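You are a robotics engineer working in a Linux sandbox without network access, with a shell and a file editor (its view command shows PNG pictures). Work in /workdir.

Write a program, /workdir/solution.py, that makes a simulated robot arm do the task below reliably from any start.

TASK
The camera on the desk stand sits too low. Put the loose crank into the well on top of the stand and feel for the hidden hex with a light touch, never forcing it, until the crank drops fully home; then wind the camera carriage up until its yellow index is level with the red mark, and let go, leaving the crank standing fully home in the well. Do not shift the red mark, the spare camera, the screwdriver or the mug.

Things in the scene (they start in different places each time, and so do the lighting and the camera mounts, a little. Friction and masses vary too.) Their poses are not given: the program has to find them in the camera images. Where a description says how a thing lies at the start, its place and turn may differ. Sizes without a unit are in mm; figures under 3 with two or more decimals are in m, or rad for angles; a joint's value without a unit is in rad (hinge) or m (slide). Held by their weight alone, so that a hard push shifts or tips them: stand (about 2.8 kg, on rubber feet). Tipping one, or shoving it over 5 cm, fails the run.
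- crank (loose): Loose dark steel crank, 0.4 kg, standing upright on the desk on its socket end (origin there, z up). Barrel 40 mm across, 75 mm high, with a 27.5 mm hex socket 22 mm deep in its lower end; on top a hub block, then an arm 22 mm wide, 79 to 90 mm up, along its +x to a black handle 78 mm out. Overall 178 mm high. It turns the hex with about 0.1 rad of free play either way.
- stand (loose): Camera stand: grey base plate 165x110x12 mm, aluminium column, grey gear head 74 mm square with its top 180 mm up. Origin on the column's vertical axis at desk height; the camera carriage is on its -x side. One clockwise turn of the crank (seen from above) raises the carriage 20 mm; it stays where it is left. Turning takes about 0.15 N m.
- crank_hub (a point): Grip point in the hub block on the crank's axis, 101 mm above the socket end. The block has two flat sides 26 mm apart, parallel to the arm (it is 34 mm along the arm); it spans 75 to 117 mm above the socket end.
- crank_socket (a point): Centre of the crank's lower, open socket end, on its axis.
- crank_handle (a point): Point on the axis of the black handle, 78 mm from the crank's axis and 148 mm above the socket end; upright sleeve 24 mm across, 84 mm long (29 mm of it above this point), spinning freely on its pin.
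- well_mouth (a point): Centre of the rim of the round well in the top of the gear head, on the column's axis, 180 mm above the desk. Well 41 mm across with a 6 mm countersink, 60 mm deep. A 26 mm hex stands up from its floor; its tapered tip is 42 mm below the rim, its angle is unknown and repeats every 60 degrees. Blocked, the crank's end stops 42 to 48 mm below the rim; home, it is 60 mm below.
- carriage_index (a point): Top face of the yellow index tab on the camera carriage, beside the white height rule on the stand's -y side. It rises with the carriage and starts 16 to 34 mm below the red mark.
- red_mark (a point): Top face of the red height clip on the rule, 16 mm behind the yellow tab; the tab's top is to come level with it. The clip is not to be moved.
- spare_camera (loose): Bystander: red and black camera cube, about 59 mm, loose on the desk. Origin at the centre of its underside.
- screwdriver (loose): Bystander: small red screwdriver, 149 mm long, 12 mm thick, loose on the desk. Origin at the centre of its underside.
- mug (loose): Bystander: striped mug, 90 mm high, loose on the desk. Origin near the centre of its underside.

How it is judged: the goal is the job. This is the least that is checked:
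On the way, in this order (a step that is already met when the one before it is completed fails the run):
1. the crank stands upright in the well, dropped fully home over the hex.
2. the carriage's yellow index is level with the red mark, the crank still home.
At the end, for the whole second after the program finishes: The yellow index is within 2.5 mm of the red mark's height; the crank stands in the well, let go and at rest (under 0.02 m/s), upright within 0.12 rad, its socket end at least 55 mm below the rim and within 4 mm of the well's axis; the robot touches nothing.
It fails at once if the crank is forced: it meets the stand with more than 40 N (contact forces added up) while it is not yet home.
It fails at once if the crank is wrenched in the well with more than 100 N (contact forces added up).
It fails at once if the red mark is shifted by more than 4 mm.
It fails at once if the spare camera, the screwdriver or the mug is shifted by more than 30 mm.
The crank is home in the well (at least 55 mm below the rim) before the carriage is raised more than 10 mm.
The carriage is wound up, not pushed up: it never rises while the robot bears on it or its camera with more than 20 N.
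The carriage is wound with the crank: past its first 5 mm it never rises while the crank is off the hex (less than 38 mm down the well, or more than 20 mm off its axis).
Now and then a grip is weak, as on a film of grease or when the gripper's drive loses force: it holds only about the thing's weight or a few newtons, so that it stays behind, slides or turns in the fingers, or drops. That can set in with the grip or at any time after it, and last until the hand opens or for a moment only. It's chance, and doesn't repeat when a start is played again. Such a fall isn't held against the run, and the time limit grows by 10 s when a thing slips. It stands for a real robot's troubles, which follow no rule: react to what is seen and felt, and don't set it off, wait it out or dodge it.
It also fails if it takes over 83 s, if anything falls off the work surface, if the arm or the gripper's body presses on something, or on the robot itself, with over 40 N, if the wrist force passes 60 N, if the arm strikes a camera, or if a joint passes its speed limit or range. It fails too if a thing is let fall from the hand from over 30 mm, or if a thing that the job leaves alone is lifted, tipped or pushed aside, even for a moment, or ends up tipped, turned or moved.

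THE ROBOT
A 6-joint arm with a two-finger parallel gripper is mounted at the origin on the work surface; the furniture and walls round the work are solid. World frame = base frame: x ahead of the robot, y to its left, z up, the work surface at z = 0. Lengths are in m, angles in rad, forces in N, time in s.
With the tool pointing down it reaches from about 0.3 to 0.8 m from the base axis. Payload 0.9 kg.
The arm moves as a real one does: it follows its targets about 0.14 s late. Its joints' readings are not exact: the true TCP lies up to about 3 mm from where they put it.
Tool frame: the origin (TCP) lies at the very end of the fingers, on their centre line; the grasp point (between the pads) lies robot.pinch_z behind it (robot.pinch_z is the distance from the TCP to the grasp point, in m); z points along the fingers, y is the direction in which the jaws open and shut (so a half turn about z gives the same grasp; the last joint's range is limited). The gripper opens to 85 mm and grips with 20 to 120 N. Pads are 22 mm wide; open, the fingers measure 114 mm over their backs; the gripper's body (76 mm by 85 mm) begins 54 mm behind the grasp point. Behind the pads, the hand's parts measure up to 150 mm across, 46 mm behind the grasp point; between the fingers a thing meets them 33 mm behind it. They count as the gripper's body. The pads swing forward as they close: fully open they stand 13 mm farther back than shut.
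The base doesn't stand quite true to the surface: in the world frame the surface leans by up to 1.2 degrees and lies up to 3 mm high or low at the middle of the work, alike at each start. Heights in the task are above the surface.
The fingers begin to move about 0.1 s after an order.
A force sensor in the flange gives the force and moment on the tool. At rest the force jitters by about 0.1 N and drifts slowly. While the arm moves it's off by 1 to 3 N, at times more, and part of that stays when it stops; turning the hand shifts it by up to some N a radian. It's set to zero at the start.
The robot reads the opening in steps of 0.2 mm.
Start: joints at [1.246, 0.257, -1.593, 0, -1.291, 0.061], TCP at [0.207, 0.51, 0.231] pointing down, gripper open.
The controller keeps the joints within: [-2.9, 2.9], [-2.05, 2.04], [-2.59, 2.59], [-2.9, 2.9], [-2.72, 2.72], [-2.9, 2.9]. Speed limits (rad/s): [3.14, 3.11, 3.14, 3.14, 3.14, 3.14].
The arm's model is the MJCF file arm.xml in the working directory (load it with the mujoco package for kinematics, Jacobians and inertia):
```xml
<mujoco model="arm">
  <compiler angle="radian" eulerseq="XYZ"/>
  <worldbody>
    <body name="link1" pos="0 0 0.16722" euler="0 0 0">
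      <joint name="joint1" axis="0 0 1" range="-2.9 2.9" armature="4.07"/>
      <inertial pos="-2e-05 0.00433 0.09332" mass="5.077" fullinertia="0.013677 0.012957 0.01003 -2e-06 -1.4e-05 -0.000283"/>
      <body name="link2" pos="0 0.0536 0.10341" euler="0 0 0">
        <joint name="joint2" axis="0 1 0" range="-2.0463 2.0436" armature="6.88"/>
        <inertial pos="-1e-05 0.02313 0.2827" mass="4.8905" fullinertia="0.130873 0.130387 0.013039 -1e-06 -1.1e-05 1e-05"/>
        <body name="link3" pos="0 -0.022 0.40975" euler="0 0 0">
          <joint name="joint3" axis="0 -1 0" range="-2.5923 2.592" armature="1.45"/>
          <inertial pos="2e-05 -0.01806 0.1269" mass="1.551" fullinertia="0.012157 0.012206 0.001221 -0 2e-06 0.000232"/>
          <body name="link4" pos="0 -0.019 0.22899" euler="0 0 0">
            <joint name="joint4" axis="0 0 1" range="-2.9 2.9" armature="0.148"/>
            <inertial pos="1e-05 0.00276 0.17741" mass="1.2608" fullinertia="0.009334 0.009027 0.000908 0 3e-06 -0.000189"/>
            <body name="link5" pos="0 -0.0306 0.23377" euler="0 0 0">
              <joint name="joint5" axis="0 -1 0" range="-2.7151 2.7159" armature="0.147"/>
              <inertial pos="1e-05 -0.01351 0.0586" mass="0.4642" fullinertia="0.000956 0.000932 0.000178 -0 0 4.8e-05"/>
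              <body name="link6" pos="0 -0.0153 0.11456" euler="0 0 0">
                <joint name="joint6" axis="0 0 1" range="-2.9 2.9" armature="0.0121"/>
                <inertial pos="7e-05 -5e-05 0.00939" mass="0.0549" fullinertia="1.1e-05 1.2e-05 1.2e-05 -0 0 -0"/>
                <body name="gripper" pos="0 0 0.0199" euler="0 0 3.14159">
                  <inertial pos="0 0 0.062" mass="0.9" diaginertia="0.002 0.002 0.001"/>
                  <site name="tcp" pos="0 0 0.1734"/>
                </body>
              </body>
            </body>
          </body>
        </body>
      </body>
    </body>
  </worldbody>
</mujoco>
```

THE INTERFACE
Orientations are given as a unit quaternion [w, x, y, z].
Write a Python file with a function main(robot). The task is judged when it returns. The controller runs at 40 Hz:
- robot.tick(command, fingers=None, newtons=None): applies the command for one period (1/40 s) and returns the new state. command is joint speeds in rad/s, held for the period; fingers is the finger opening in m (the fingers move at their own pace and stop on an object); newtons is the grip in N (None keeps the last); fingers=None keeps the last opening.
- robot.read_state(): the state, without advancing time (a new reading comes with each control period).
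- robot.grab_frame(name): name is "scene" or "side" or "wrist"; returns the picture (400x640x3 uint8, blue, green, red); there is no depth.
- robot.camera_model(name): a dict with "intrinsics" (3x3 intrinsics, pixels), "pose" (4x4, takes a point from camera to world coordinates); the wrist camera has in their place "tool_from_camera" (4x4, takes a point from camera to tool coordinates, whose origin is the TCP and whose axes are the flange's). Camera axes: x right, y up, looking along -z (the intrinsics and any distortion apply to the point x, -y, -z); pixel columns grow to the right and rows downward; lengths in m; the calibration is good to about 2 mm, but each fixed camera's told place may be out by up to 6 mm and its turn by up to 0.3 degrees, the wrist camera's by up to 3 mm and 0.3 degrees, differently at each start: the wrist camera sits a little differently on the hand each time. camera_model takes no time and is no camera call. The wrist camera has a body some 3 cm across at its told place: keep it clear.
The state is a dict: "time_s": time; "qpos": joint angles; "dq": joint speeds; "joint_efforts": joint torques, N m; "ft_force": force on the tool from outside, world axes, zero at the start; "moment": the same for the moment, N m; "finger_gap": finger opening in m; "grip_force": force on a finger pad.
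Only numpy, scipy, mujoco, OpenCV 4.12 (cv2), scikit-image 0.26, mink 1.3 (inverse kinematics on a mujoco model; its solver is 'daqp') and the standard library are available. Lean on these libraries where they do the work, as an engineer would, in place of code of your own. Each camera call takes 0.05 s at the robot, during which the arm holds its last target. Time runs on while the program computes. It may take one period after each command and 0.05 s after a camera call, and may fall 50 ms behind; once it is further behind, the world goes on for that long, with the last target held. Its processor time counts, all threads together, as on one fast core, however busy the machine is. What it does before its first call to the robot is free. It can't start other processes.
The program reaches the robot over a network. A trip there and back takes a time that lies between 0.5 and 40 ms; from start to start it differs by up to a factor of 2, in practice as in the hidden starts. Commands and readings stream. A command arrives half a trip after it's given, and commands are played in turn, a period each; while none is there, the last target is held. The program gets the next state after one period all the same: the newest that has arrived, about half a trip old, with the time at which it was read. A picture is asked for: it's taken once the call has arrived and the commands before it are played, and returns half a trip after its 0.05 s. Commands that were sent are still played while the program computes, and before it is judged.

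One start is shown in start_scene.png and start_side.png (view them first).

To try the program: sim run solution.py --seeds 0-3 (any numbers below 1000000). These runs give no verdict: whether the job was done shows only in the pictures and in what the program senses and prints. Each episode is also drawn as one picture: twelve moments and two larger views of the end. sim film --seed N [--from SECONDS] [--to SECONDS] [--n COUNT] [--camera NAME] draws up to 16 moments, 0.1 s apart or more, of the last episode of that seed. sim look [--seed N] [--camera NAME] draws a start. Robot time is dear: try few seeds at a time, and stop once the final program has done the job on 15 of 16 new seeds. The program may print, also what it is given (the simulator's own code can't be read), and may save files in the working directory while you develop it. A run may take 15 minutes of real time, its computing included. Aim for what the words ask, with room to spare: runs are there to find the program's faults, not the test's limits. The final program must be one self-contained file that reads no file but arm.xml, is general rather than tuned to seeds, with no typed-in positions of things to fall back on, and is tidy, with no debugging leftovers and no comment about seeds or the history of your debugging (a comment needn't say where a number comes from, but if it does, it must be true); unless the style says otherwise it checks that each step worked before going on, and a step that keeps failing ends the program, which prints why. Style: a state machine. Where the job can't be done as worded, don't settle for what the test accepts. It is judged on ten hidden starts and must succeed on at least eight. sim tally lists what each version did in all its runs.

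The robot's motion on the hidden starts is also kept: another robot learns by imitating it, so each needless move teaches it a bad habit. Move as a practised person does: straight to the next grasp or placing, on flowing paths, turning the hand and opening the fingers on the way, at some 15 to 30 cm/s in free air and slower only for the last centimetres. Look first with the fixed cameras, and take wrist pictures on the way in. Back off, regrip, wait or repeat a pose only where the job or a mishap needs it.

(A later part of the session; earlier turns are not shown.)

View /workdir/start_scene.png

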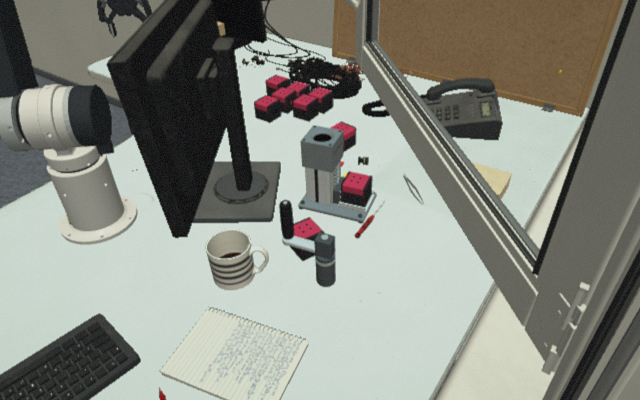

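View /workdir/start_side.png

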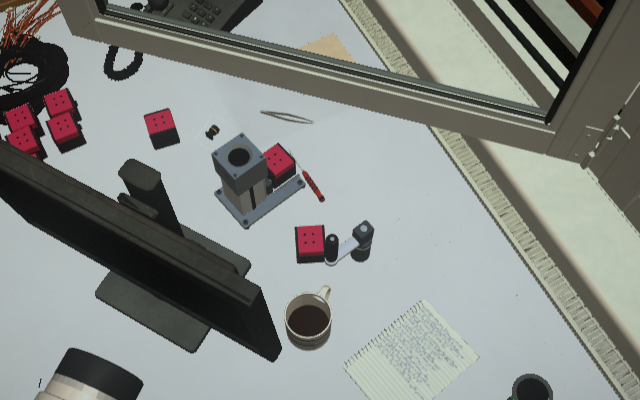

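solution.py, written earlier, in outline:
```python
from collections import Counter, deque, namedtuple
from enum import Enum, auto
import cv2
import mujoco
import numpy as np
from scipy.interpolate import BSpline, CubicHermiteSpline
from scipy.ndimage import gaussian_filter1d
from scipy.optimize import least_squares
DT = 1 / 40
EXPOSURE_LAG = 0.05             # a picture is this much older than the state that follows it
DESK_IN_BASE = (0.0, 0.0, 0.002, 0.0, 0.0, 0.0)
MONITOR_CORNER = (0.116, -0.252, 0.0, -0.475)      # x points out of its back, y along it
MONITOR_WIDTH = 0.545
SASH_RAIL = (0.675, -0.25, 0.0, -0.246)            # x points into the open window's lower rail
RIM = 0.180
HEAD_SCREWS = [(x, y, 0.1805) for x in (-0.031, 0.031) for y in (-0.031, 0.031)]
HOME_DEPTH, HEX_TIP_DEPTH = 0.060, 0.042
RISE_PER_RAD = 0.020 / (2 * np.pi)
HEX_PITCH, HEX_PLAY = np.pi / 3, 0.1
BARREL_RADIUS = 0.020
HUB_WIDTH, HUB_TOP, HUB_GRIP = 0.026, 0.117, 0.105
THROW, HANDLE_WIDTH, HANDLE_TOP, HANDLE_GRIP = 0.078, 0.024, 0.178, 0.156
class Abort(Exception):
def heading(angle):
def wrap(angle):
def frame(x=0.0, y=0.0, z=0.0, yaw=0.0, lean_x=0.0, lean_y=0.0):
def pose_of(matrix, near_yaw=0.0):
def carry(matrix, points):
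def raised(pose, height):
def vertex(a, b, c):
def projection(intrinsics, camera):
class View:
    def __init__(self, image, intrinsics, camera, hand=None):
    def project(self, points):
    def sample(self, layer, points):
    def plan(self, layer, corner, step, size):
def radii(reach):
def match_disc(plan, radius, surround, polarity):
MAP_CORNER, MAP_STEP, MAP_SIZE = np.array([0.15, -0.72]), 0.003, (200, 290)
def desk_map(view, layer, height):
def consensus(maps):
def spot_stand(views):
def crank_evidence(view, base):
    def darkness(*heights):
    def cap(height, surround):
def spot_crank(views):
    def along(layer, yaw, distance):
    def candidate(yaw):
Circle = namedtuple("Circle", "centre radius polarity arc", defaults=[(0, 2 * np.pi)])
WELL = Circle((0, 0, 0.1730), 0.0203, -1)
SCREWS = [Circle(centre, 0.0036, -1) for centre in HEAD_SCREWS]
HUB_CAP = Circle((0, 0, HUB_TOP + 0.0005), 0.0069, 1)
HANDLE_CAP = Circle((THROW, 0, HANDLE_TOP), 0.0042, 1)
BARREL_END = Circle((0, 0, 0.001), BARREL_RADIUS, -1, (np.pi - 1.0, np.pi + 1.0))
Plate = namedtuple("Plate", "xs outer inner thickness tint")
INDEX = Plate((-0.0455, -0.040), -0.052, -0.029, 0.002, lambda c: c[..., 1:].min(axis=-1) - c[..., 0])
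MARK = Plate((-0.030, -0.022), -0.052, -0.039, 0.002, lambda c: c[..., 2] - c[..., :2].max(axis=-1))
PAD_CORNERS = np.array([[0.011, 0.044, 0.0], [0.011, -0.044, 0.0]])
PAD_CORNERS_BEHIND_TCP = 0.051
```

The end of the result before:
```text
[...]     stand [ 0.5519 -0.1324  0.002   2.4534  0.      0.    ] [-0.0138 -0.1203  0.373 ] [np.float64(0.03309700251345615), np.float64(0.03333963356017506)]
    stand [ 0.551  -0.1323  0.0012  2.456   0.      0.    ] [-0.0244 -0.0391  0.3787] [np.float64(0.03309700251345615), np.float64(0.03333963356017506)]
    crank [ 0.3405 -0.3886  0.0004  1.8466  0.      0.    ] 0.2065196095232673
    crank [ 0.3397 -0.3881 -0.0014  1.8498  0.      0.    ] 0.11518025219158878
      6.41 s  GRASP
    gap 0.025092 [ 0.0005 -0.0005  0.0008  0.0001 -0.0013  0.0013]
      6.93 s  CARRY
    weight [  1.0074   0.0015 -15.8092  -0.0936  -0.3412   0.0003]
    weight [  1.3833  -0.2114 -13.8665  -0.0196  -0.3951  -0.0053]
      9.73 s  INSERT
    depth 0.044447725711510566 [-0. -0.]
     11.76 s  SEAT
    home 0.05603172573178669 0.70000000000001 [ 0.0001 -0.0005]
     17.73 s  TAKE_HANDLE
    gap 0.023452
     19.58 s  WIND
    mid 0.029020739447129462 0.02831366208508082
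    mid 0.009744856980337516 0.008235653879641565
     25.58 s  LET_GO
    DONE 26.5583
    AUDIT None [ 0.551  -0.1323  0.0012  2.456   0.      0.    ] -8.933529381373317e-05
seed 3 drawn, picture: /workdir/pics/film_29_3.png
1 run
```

```bash
cd /workdir; cat > an.py <<'E'
from solution import *
import pickle,sys,kin
np.set_printoptions(precision=2,suppress=True,linewidth=200)
def load(k):
    d=pickle.load(open(f'data/r{k}.pkl','rb'));DK=np.linalg.inv(frame(*d['desk']));TH=frame(z=-.0187)@np.diag([1.,-1,-1,1])
    for l in d['log']:
        H=DK@kin.fk(l['s']['qpos'])@TH;l['act']=pose_of(H@l['steered'],l['pose'][3]);l['t']=l['s']['time_s']
        l['w']=(DK[:3,:3]@np.c_[l['s']['ft_force'],l['s']['moment']]-H[:3,:3]@l['off']-l['zero']).T.ravel()
    return d
def plot(d,t0,t1,out='m.png'):
    L=[l for l in d['log'] if t0<=l['t']<=t1];t=np.array([l['t'] for l in L]);W=np.array([l['w'] for l in L]);A=np.array([l['act'] for l in L]);P=np.array([l['pose'] for l in L])
    rows=[('F',W[:,:3]),('M',W[:,3:]),('z mm',np.c_[A[:,2],P[:,2]]*1e3),('z err',(P-A)[:,2:3]*1e3),('yaw',A[:,3:4]),('gap,grip',np.array([[l['s']['finger_gap']*1e3,l['s']['grip_force']] for l in L]))]
    im=np.full((200*len(rows),1600,3),255,np.uint8);X=60+(t-t[0])/(t[-1]-t[0])*1520
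    for i,(n,Y) in enumerate(rows):
        lo,hi=Y.min(),Y.max()+1e-6;f=lambda y:200*i+190-(y-lo)/(hi-lo)*175
        for y in np.linspace(lo,hi,5): cv2.line(im,(60,int(f(y))),(1580,int(f(y))),(225,)*3);cv2.putText(im,'%.2f'%y,(0,int(f(y))+4),0,.4,(0,0,0))
        if lo<0<hi: cv2.line(im,(60,int(f(0))),(1580,int(f(0))),(120,)*3)
        for c,y in zip([(0,0,255),(0,160,0),(255,0,0)],Y.T): cv2.polylines(im,[np.c_[X,f(y)].astype(np.int32)],False,c,1,cv2.LINE_AA)
        cv2.putText(im,n,(70,200*i+25),0,.6,(0,0,0))
    for j in range(len(L)):
        if j==0 or L[j]['tag']!=L[j-1]['tag']: cv2.line(im,(int(X[j]),0),(int(X[j]),1200),(180,0,180));cv2.putText(im,L[j]['tag'],(int(X[j])+3,12),0,.45,(180,0,180))
    for s in range(int(t[0])+1,int(t[-1])+1): cv2.putText(im,str(s),(int(np.interp(s,t,X)),1198),0,.45,(0,0,0))
    cv2.imwrite(out,im)
def pics(d,out='m2.png',sel=None):
    I=[]
    for p in d['pics'][3:]:
        if sel and p['tag'] not in sel: continue
        im=(255*(p['im']/255.)**.75).astype(np.uint8);cv2.putText(im,'%s %.1f'%(p['tag'],p['s']['time_s']),(5,20),0,.7,(0,255,0),2);I.append(im)
    while len(I)%3:I.append(I[0]*0)
    cv2.imwrite(out,np.vstack([np.hstack(I[i:i+3]) for i in range(0,len(I),3)]))
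if __name__=='__main__':
    d=load(sys.argv[1]);plot(d,float(sys.argv[2]),float(sys.argv[3]));pics(d,sel=sys.argv[4:]);print('cpu',sorted(round(l['cpu'],3) for l in d['log'])[-8:],np.median([l['cpu'] for l in d['log']]))
E
python an.py 3 6 26.5
```

View /workdir/m.png

View /workdir/m2.png

```text
cpu [0.014, 0.018, 0.018, 0.019, 0.041, 0.042, 0.052, 0.11] 0.0
```

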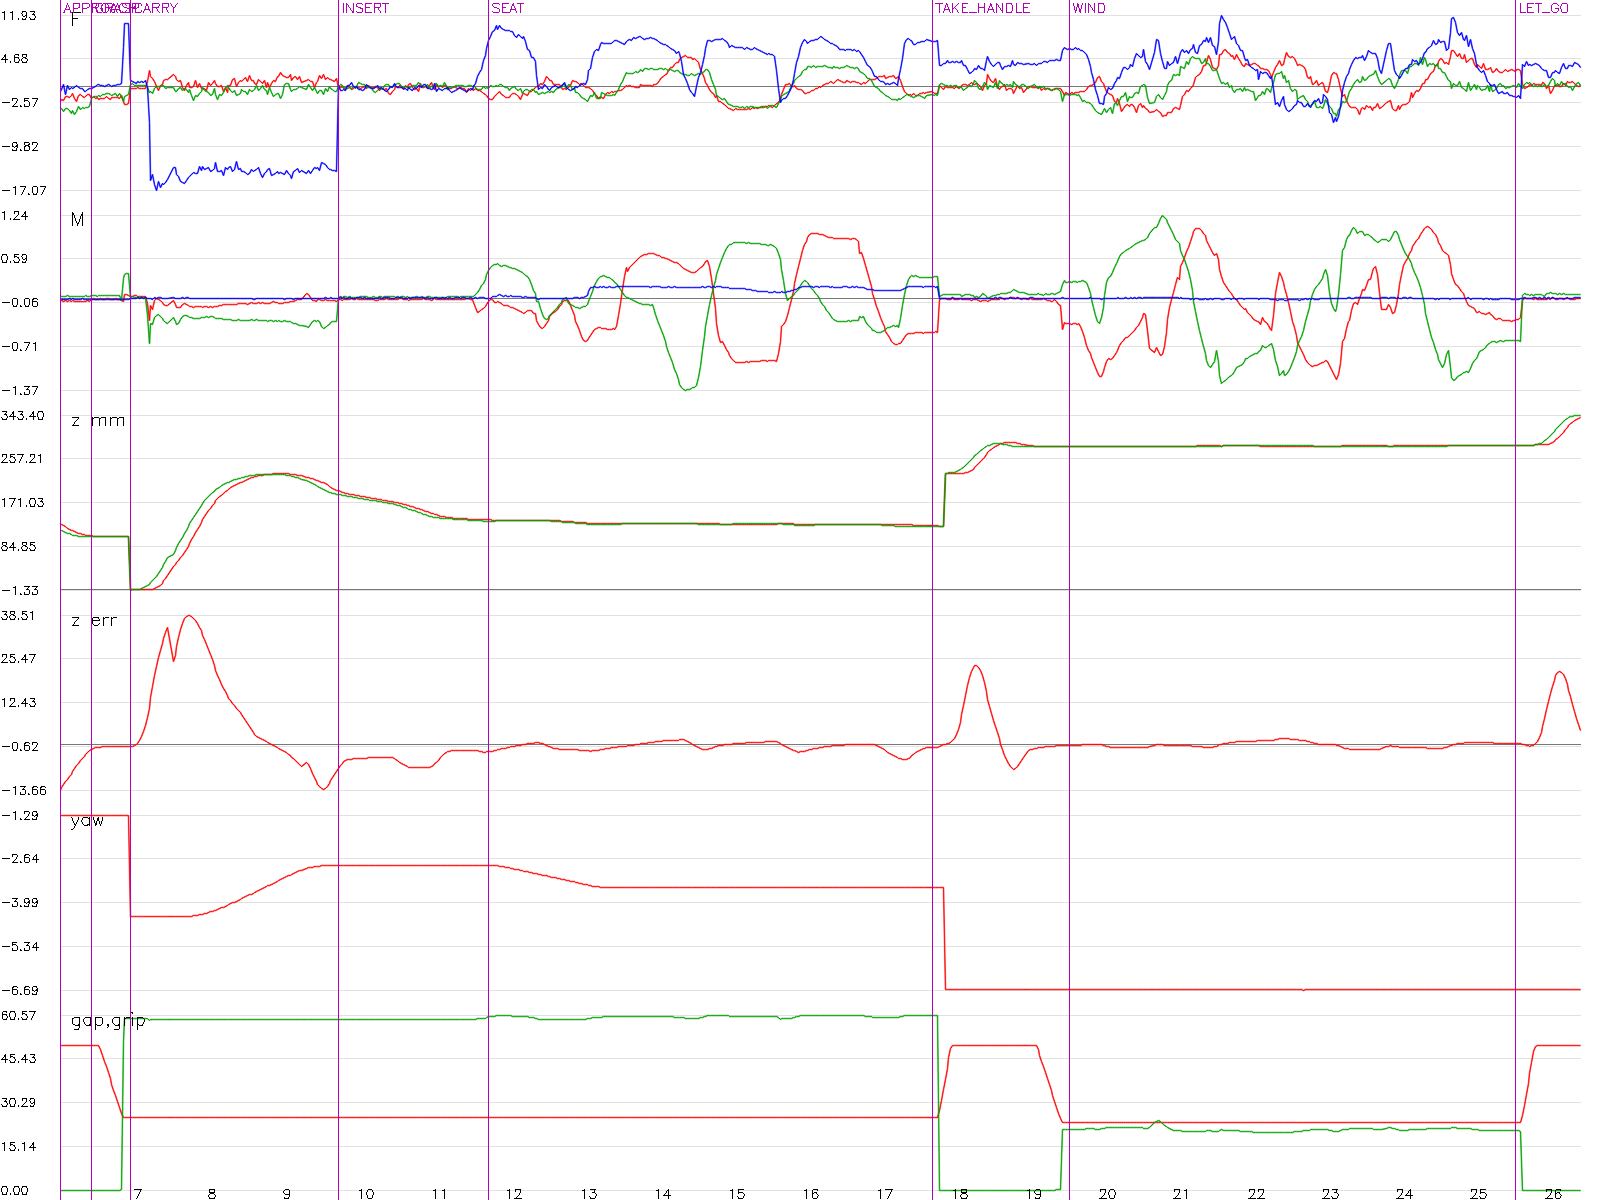

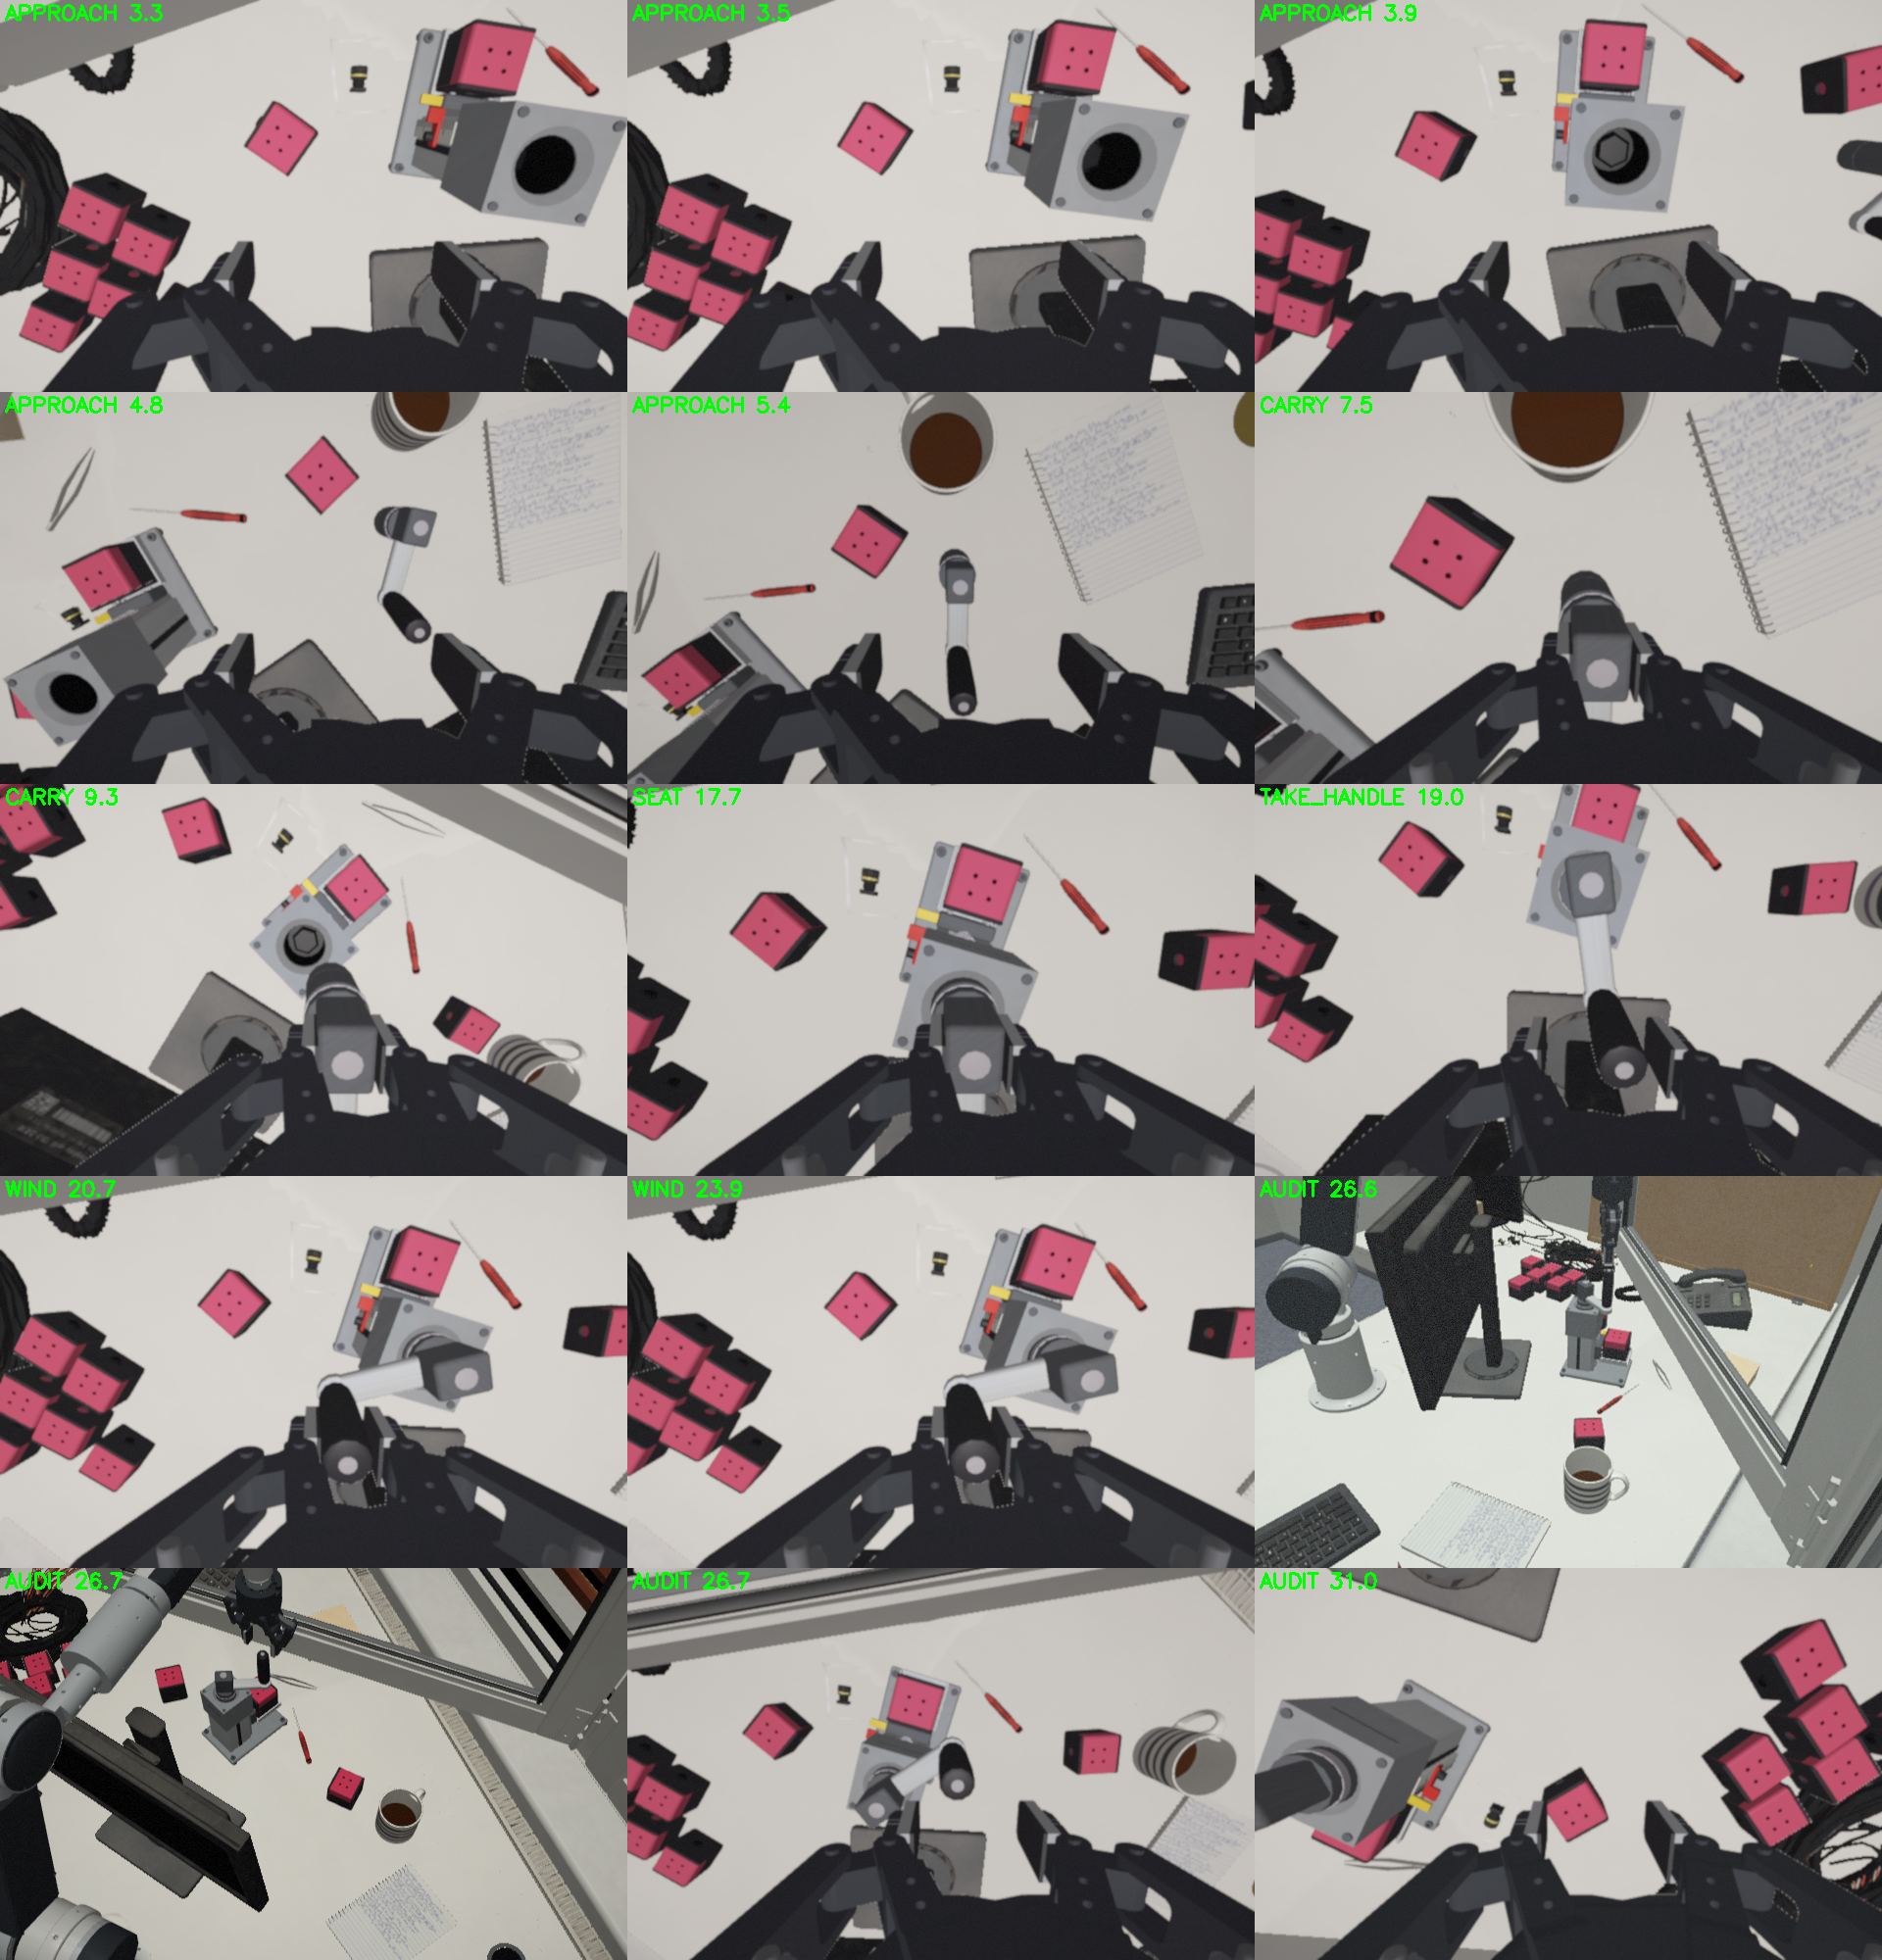

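```bash
cd /workdir; python -c "
from an import *
d=load(3);st=d['job']['stand']
for l in d['log']:
  if 11.5<l['t']<14.8 and round(l['t']*40)%2==0: print('%.2f'%l['t'],'depth %.2f tgt %.2f'%((st[2]+.18-l['act'][2])*1e3,(st[2]+.18-l['pose'][2])*1e3),'yaw %.3f'%l['act'][3],(l['act'][:2]-st[:2])*1e3,(l['pose'][:2]-st[:2])*1e3,l['w'])
print(d['job']['home'],st)
"
```

```text
11.51 depth 42.78 tgt 44.77 yaw -2.838 [ 0.47 -0.06] [0. 0.] [-0.29  0.28 -0.6  -0.01  0.03  0.  ]
11.56 depth 43.29 tgt 45.27 yaw -2.838 [ 0.48 -0.05] [0. 0.] [-0.24  0.11 -0.47 -0.02  0.02  0.  ]
11.61 depth 43.80 tgt 45.77 yaw -2.838 [ 0.46 -0.07] [0. 0.] [-0.27 -0.01  0.61 -0.13  0.05  0.01]
11.66 depth 44.15 tgt 46.27 yaw -2.838 [ 0.55 -0.13] [-0.   -0.01] [-0.53 -0.36  2.41 -0.2   0.13  0.01]
11.71 depth 44.36 tgt 46.77 yaw -2.837 [ 0.62 -0.26] [-0.02 -0.03] [-1.14  0.06  4.44 -0.15  0.22  0.  ]
11.76 depth 44.53 tgt 46.86 yaw -2.837 [ 0.71 -0.3 ] [-0.04 -0.04] [-1.43 -0.14  6.42 -0.09  0.35 -0.  ]
11.81 depth 44.62 tgt 46.79 yaw -2.837 [ 0.78 -0.33] [-0.1  -0.06] [-2.01  0.19  8.36 -0.02  0.46 -0.  ]
11.86 depth 44.70 tgt 46.62 yaw -2.843 [ 0.85 -0.34] [-0.17 -0.06] [-1.64  0.15  9.43 -0.06  0.5   0.03]
11.91 depth 44.73 tgt 46.39 yaw -2.857 [ 0.86 -0.42] [-0.26 -0.07] [-1.14  0.08  9.58 -0.05  0.51  0.04]
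11.96 depth 44.76 tgt 46.15 yaw -2.876 [ 0.83 -0.46] [-0.34 -0.08] [-1.26  0.37  9.72 -0.08  0.48  0.04]
12.01 depth 44.76 tgt 45.91 yaw -2.898 [ 0.82 -0.46] [-0.42 -0.09] [-1.75 -0.11  9.35 -0.1   0.48  0.04]
12.06 depth 44.77 tgt 45.69 yaw -2.921 [ 0.82 -0.48] [-0.51 -0.11] [-1.71 -0.57  9.31 -0.13  0.46  0.02]
12.11 depth 44.78 tgt 45.48 yaw -2.945 [ 0.82 -0.47] [-0.58 -0.13] [-1.11 -0.15  9.27 -0.14  0.45  0.02]
12.16 depth 44.81 tgt 45.27 yaw -2.970 [ 0.8  -0.47] [-0.66 -0.16] [-1.27 -0.5   8.2  -0.17  0.42  0.02]
12.21 depth 44.82 tgt 45.10 yaw -2.995 [ 0.78 -0.48] [-0.73 -0.19] [-2.   -0.3   8.43 -0.19  0.4   0.02]
12.26 depth 44.83 tgt 44.93 yaw -3.020 [ 0.77 -0.49] [-0.79 -0.22] [-1.03 -0.7   8.31 -0.22  0.37  0.01]
12.31 depth 44.89 tgt 44.78 yaw -3.044 [ 0.71 -0.48] [-0.85 -0.25] [-1.33 -0.46  6.24 -0.18  0.33  0.01]
12.36 depth 44.99 tgt 44.70 yaw -3.069 [ 0.63 -0.45] [-0.9  -0.28] [-0.73 -0.43  4.96 -0.18  0.2   0.01]
12.41 depth 45.08 tgt 44.69 yaw -3.094 [ 0.53 -0.44] [-0.92 -0.3 ] [-0.13 -0.9   4.26 -0.23  0.07  0.01]
12.46 depth 45.26 tgt 44.75 yaw -3.119 [ 0.36 -0.41] [-0.93 -0.33] [ 0.05 -1.32 -0.45 -0.4  -0.04 -0.01]
12.51 depth 45.48 tgt 45.35 yaw -3.144 [ 0.12 -0.37] [-0.91 -0.39] [ 0.34 -1.   -0.24 -0.44 -0.24 -0.  ]
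12.56 depth 45.58 tgt 45.95 yaw -3.169 [ 0.   -0.32] [-0.88 -0.47] [ 1.77 -0.99  0.1  -0.38 -0.32 -0.  ]
12.61 depth 45.75 tgt 46.55 yaw -3.194 [-0.04 -0.31] [-0.82 -0.53] [ 1.07 -0.84 -0.53 -0.27 -0.26 -0.01]
12.66 depth 46.01 tgt 47.15 yaw -3.219 [-0.08 -0.3 ] [-0.78 -0.57] [ 0.36 -0.9   0.12 -0.22 -0.19 -0.01]
12.71 depth 46.34 tgt 47.75 yaw -3.244 [-0.15 -0.29] [-0.76 -0.6 ] [ 0.46 -0.19 -0.13 -0.17 -0.13 -0.01]
12.76 depth 46.70 tgt 48.35 yaw -3.269 [-0.23 -0.27] [-0.75 -0.61] [-0.01 -0.16  0.17 -0.09 -0.06 -0.01]
12.81 depth 47.25 tgt 48.95 yaw -3.294 [-0.32 -0.25] [-0.75 -0.62] [-0.17  0.35  0.75 -0.03  0.   -0.01]
12.86 depth 47.89 tgt 49.55 yaw -3.319 [-0.37 -0.24] [-0.75 -0.62] [-0.04  0.39 -0.45 -0.04 -0.08  0.  ]
12.91 depth 48.50 tgt 50.15 yaw -3.344 [-0.21 -0.27] [-0.75 -0.62] [ 1.1  -0.34 -0.41 -0.18 -0.1   0.  ]
12.96 depth 49.05 tgt 50.75 yaw -3.369 [-0.07 -0.32] [-0.74 -0.63] [ 0.98 -0.92  0.04 -0.34 -0.14  0.01]
13.01 depth 49.59 tgt 51.35 yaw -3.394 [ 0.06 -0.36] [-0.72 -0.68] [ 0.48 -1.23  0.3  -0.48 -0.16  0.  ]
13.06 depth 50.13 tgt 51.95 yaw -3.418 [ 0.15 -0.43] [-0.69 -0.77] [ 0.28 -1.86  0.53 -0.63 -0.13  0.02]
13.11 depth 50.66 tgt 52.55 yaw -3.443 [ 0.17 -0.57] [-0.67 -0.88] [-0.08 -2.35  1.3  -0.63 -0.09  0.05]
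13.16 depth 51.03 tgt 53.15 yaw -3.468 [ 0.26 -0.62] [-0.65 -0.99] [-0.25 -1.48  3.13 -0.55  0.02  0.16]
13.21 depth 51.26 tgt 53.23 yaw -3.492 [ 0.35 -0.68] [-0.66 -1.09] [-1.02 -0.9   5.96 -0.47  0.18  0.17]
13.26 depth 51.41 tgt 53.19 yaw -3.510 [ 0.39 -0.7 ] [-0.69 -1.17] [-1.95 -1.9   6.1  -0.44  0.29  0.16]
13.31 depth 51.54 tgt 53.12 yaw -3.521 [ 0.4  -0.71] [-0.74 -1.25] [-1.72 -0.97  7.31 -0.44  0.33  0.16]
13.36 depth 51.65 tgt 53.01 yaw -3.527 [ 0.4 -0.7] [-0.8  -1.33] [-1.23 -1.18  7.15 -0.46  0.33  0.16]
13.41 depth 51.72 tgt 52.90 yaw -3.531 [ 0.38 -0.71] [-0.85 -1.41] [-1.04 -1.44  7.17 -0.46  0.3   0.17]
13.46 depth 51.76 tgt 52.79 yaw -3.532 [ 0.37 -0.7 ] [-0.91 -1.49] [-0.88 -1.23  7.51 -0.46  0.26  0.16]
13.51 depth 51.78 tgt 52.67 yaw -3.533 [ 0.33 -0.71] [-0.95 -1.57] [-0.71 -0.92  7.77 -0.43  0.21  0.17]
13.56 depth 51.79 tgt 52.53 yaw -3.534 [ 0.3 -0.8] [-0.98 -1.63] [-0.62  0.37  7.42 -0.08  0.13  0.17]
13.61 depth 51.80 tgt 52.41 yaw -3.534 [ 0.26 -0.94] [-0.99 -1.64] [-0.13  1.71  7.11  0.32  0.04  0.17]
13.66 depth 51.81 tgt 52.30 yaw -3.535 [ 0.25 -0.98] [-1.  -1.6] [0.14 2.28 7.65 0.4  0.01 0.17]
13.71 depth 51.83 tgt 52.16 yaw -3.535 [ 0.23 -1.02] [-1.   -1.53] [ 0.16  2.21  7.72  0.49 -0.02  0.17]
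13.76 depth 51.85 tgt 52.02 yaw -3.536 [ 0.21 -1.04] [-0.99 -1.45] [-0.14  2.54  8.04  0.55 -0.05  0.17]
13.81 depth 51.83 tgt 51.87 yaw -3.536 [ 0.22 -1.06] [-0.98 -1.35] [-0.13  2.53  8.33  0.61 -0.07  0.17]
13.86 depth 51.86 tgt 51.70 yaw -3.536 [ 0.19 -1.07] [-0.97 -1.25] [ 0.26  2.62  7.98  0.64 -0.1   0.17]
13.91 depth 51.87 tgt 51.55 yaw -3.537 [ 0.18 -1.07] [-0.95 -1.13] [ 0.24  3.04  7.97  0.65 -0.1   0.18]
13.96 depth 51.88 tgt 51.40 yaw -3.537 [ 0.18 -1.08] [-0.94 -1.01] [ 0.28  3.11  8.15  0.66 -0.1   0.17]
14.01 depth 51.87 tgt 51.25 yaw -3.537 [ 0.16 -1.07] [-0.92 -0.88] [ 0.41  2.98  8.02  0.66 -0.14  0.17]
14.06 depth 51.86 tgt 51.10 yaw -3.537 [ 0.06 -1.06] [-0.89 -0.76] [ 0.61  2.92  7.74  0.63 -0.34  0.17]
14.11 depth 51.85 tgt 50.97 yaw -3.538 [-0.02 -1.03] [-0.83 -0.64] [ 1.52  3.08  7.12  0.61 -0.48  0.16]
14.16 depth 51.86 tgt 50.86 yaw -3.538 [-0.13 -1.01] [-0.73 -0.52] [ 1.99  3.05  7.06  0.59 -0.65  0.16]
14.21 depth 51.86 tgt 50.76 yaw -3.538 [-0.22 -1.  ] [-0.61 -0.4 ] [ 2.66  2.72  6.76  0.57 -0.81  0.17]
14.26 depth 51.84 tgt 50.67 yaw -3.538 [-0.3  -0.98] [-0.44 -0.29] [ 3.19  2.71  6.15  0.55 -0.96  0.17]
14.31 depth 51.86 tgt 50.62 yaw -3.538 [-0.4  -0.95] [-0.25 -0.18] [ 4.02  2.67  5.61  0.53 -1.12  0.17]
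14.36 depth 51.86 tgt 50.58 yaw -3.539 [-0.49 -0.94] [-0.01 -0.07] [ 4.48  2.46  5.59  0.51 -1.29  0.16]
14.41 depth 51.81 tgt 50.56 yaw -3.539 [-0.53 -0.93] [0.25 0.04] [ 5.02  2.    2.08  0.44 -1.35  0.16]
14.46 depth 51.77 tgt 50.91 yaw -3.539 [-0.53 -0.94] [0.54 0.13] [ 4.93  1.93  0.53  0.41 -1.36  0.15]
14.51 depth 51.76 tgt 51.51 yaw -3.540 [-0.53 -0.94] [0.82 0.22] [ 4.84  2.18 -0.93  0.39 -1.34  0.16]
14.56 depth 51.75 tgt 52.11 yaw -3.540 [-0.53 -0.94] [1.1 0.3] [ 4.7   1.98 -1.5   0.39 -1.32  0.16]
14.61 depth 51.78 tgt 52.71 yaw -3.540 [-0.45 -0.95] [1.38 0.38] [ 4.04  2.28  1.49  0.42 -1.19  0.16]
14.66 depth 51.81 tgt 53.31 yaw -3.540 [-0.25 -0.99] [1.62 0.47] [ 2.15  2.34  3.67  0.48 -0.77  0.17]
14.71 depth 51.86 tgt 53.37 yaw -3.540 [-0.04 -1.03] [1.78 0.56] [ 0.75  2.82  6.45  0.54 -0.43  0.17]
14.76 depth 51.97 tgt 53.30 yaw -3.541 [ 0.14 -1.04] [1.85 0.66] [-0.4   2.33  7.77  0.47 -0.09  0.17]
[ 0.55 -0.13  0.12 -3.54 -0.    0.  ] [ 0.55 -0.13  0.    2.46  0.    0.  ]
```

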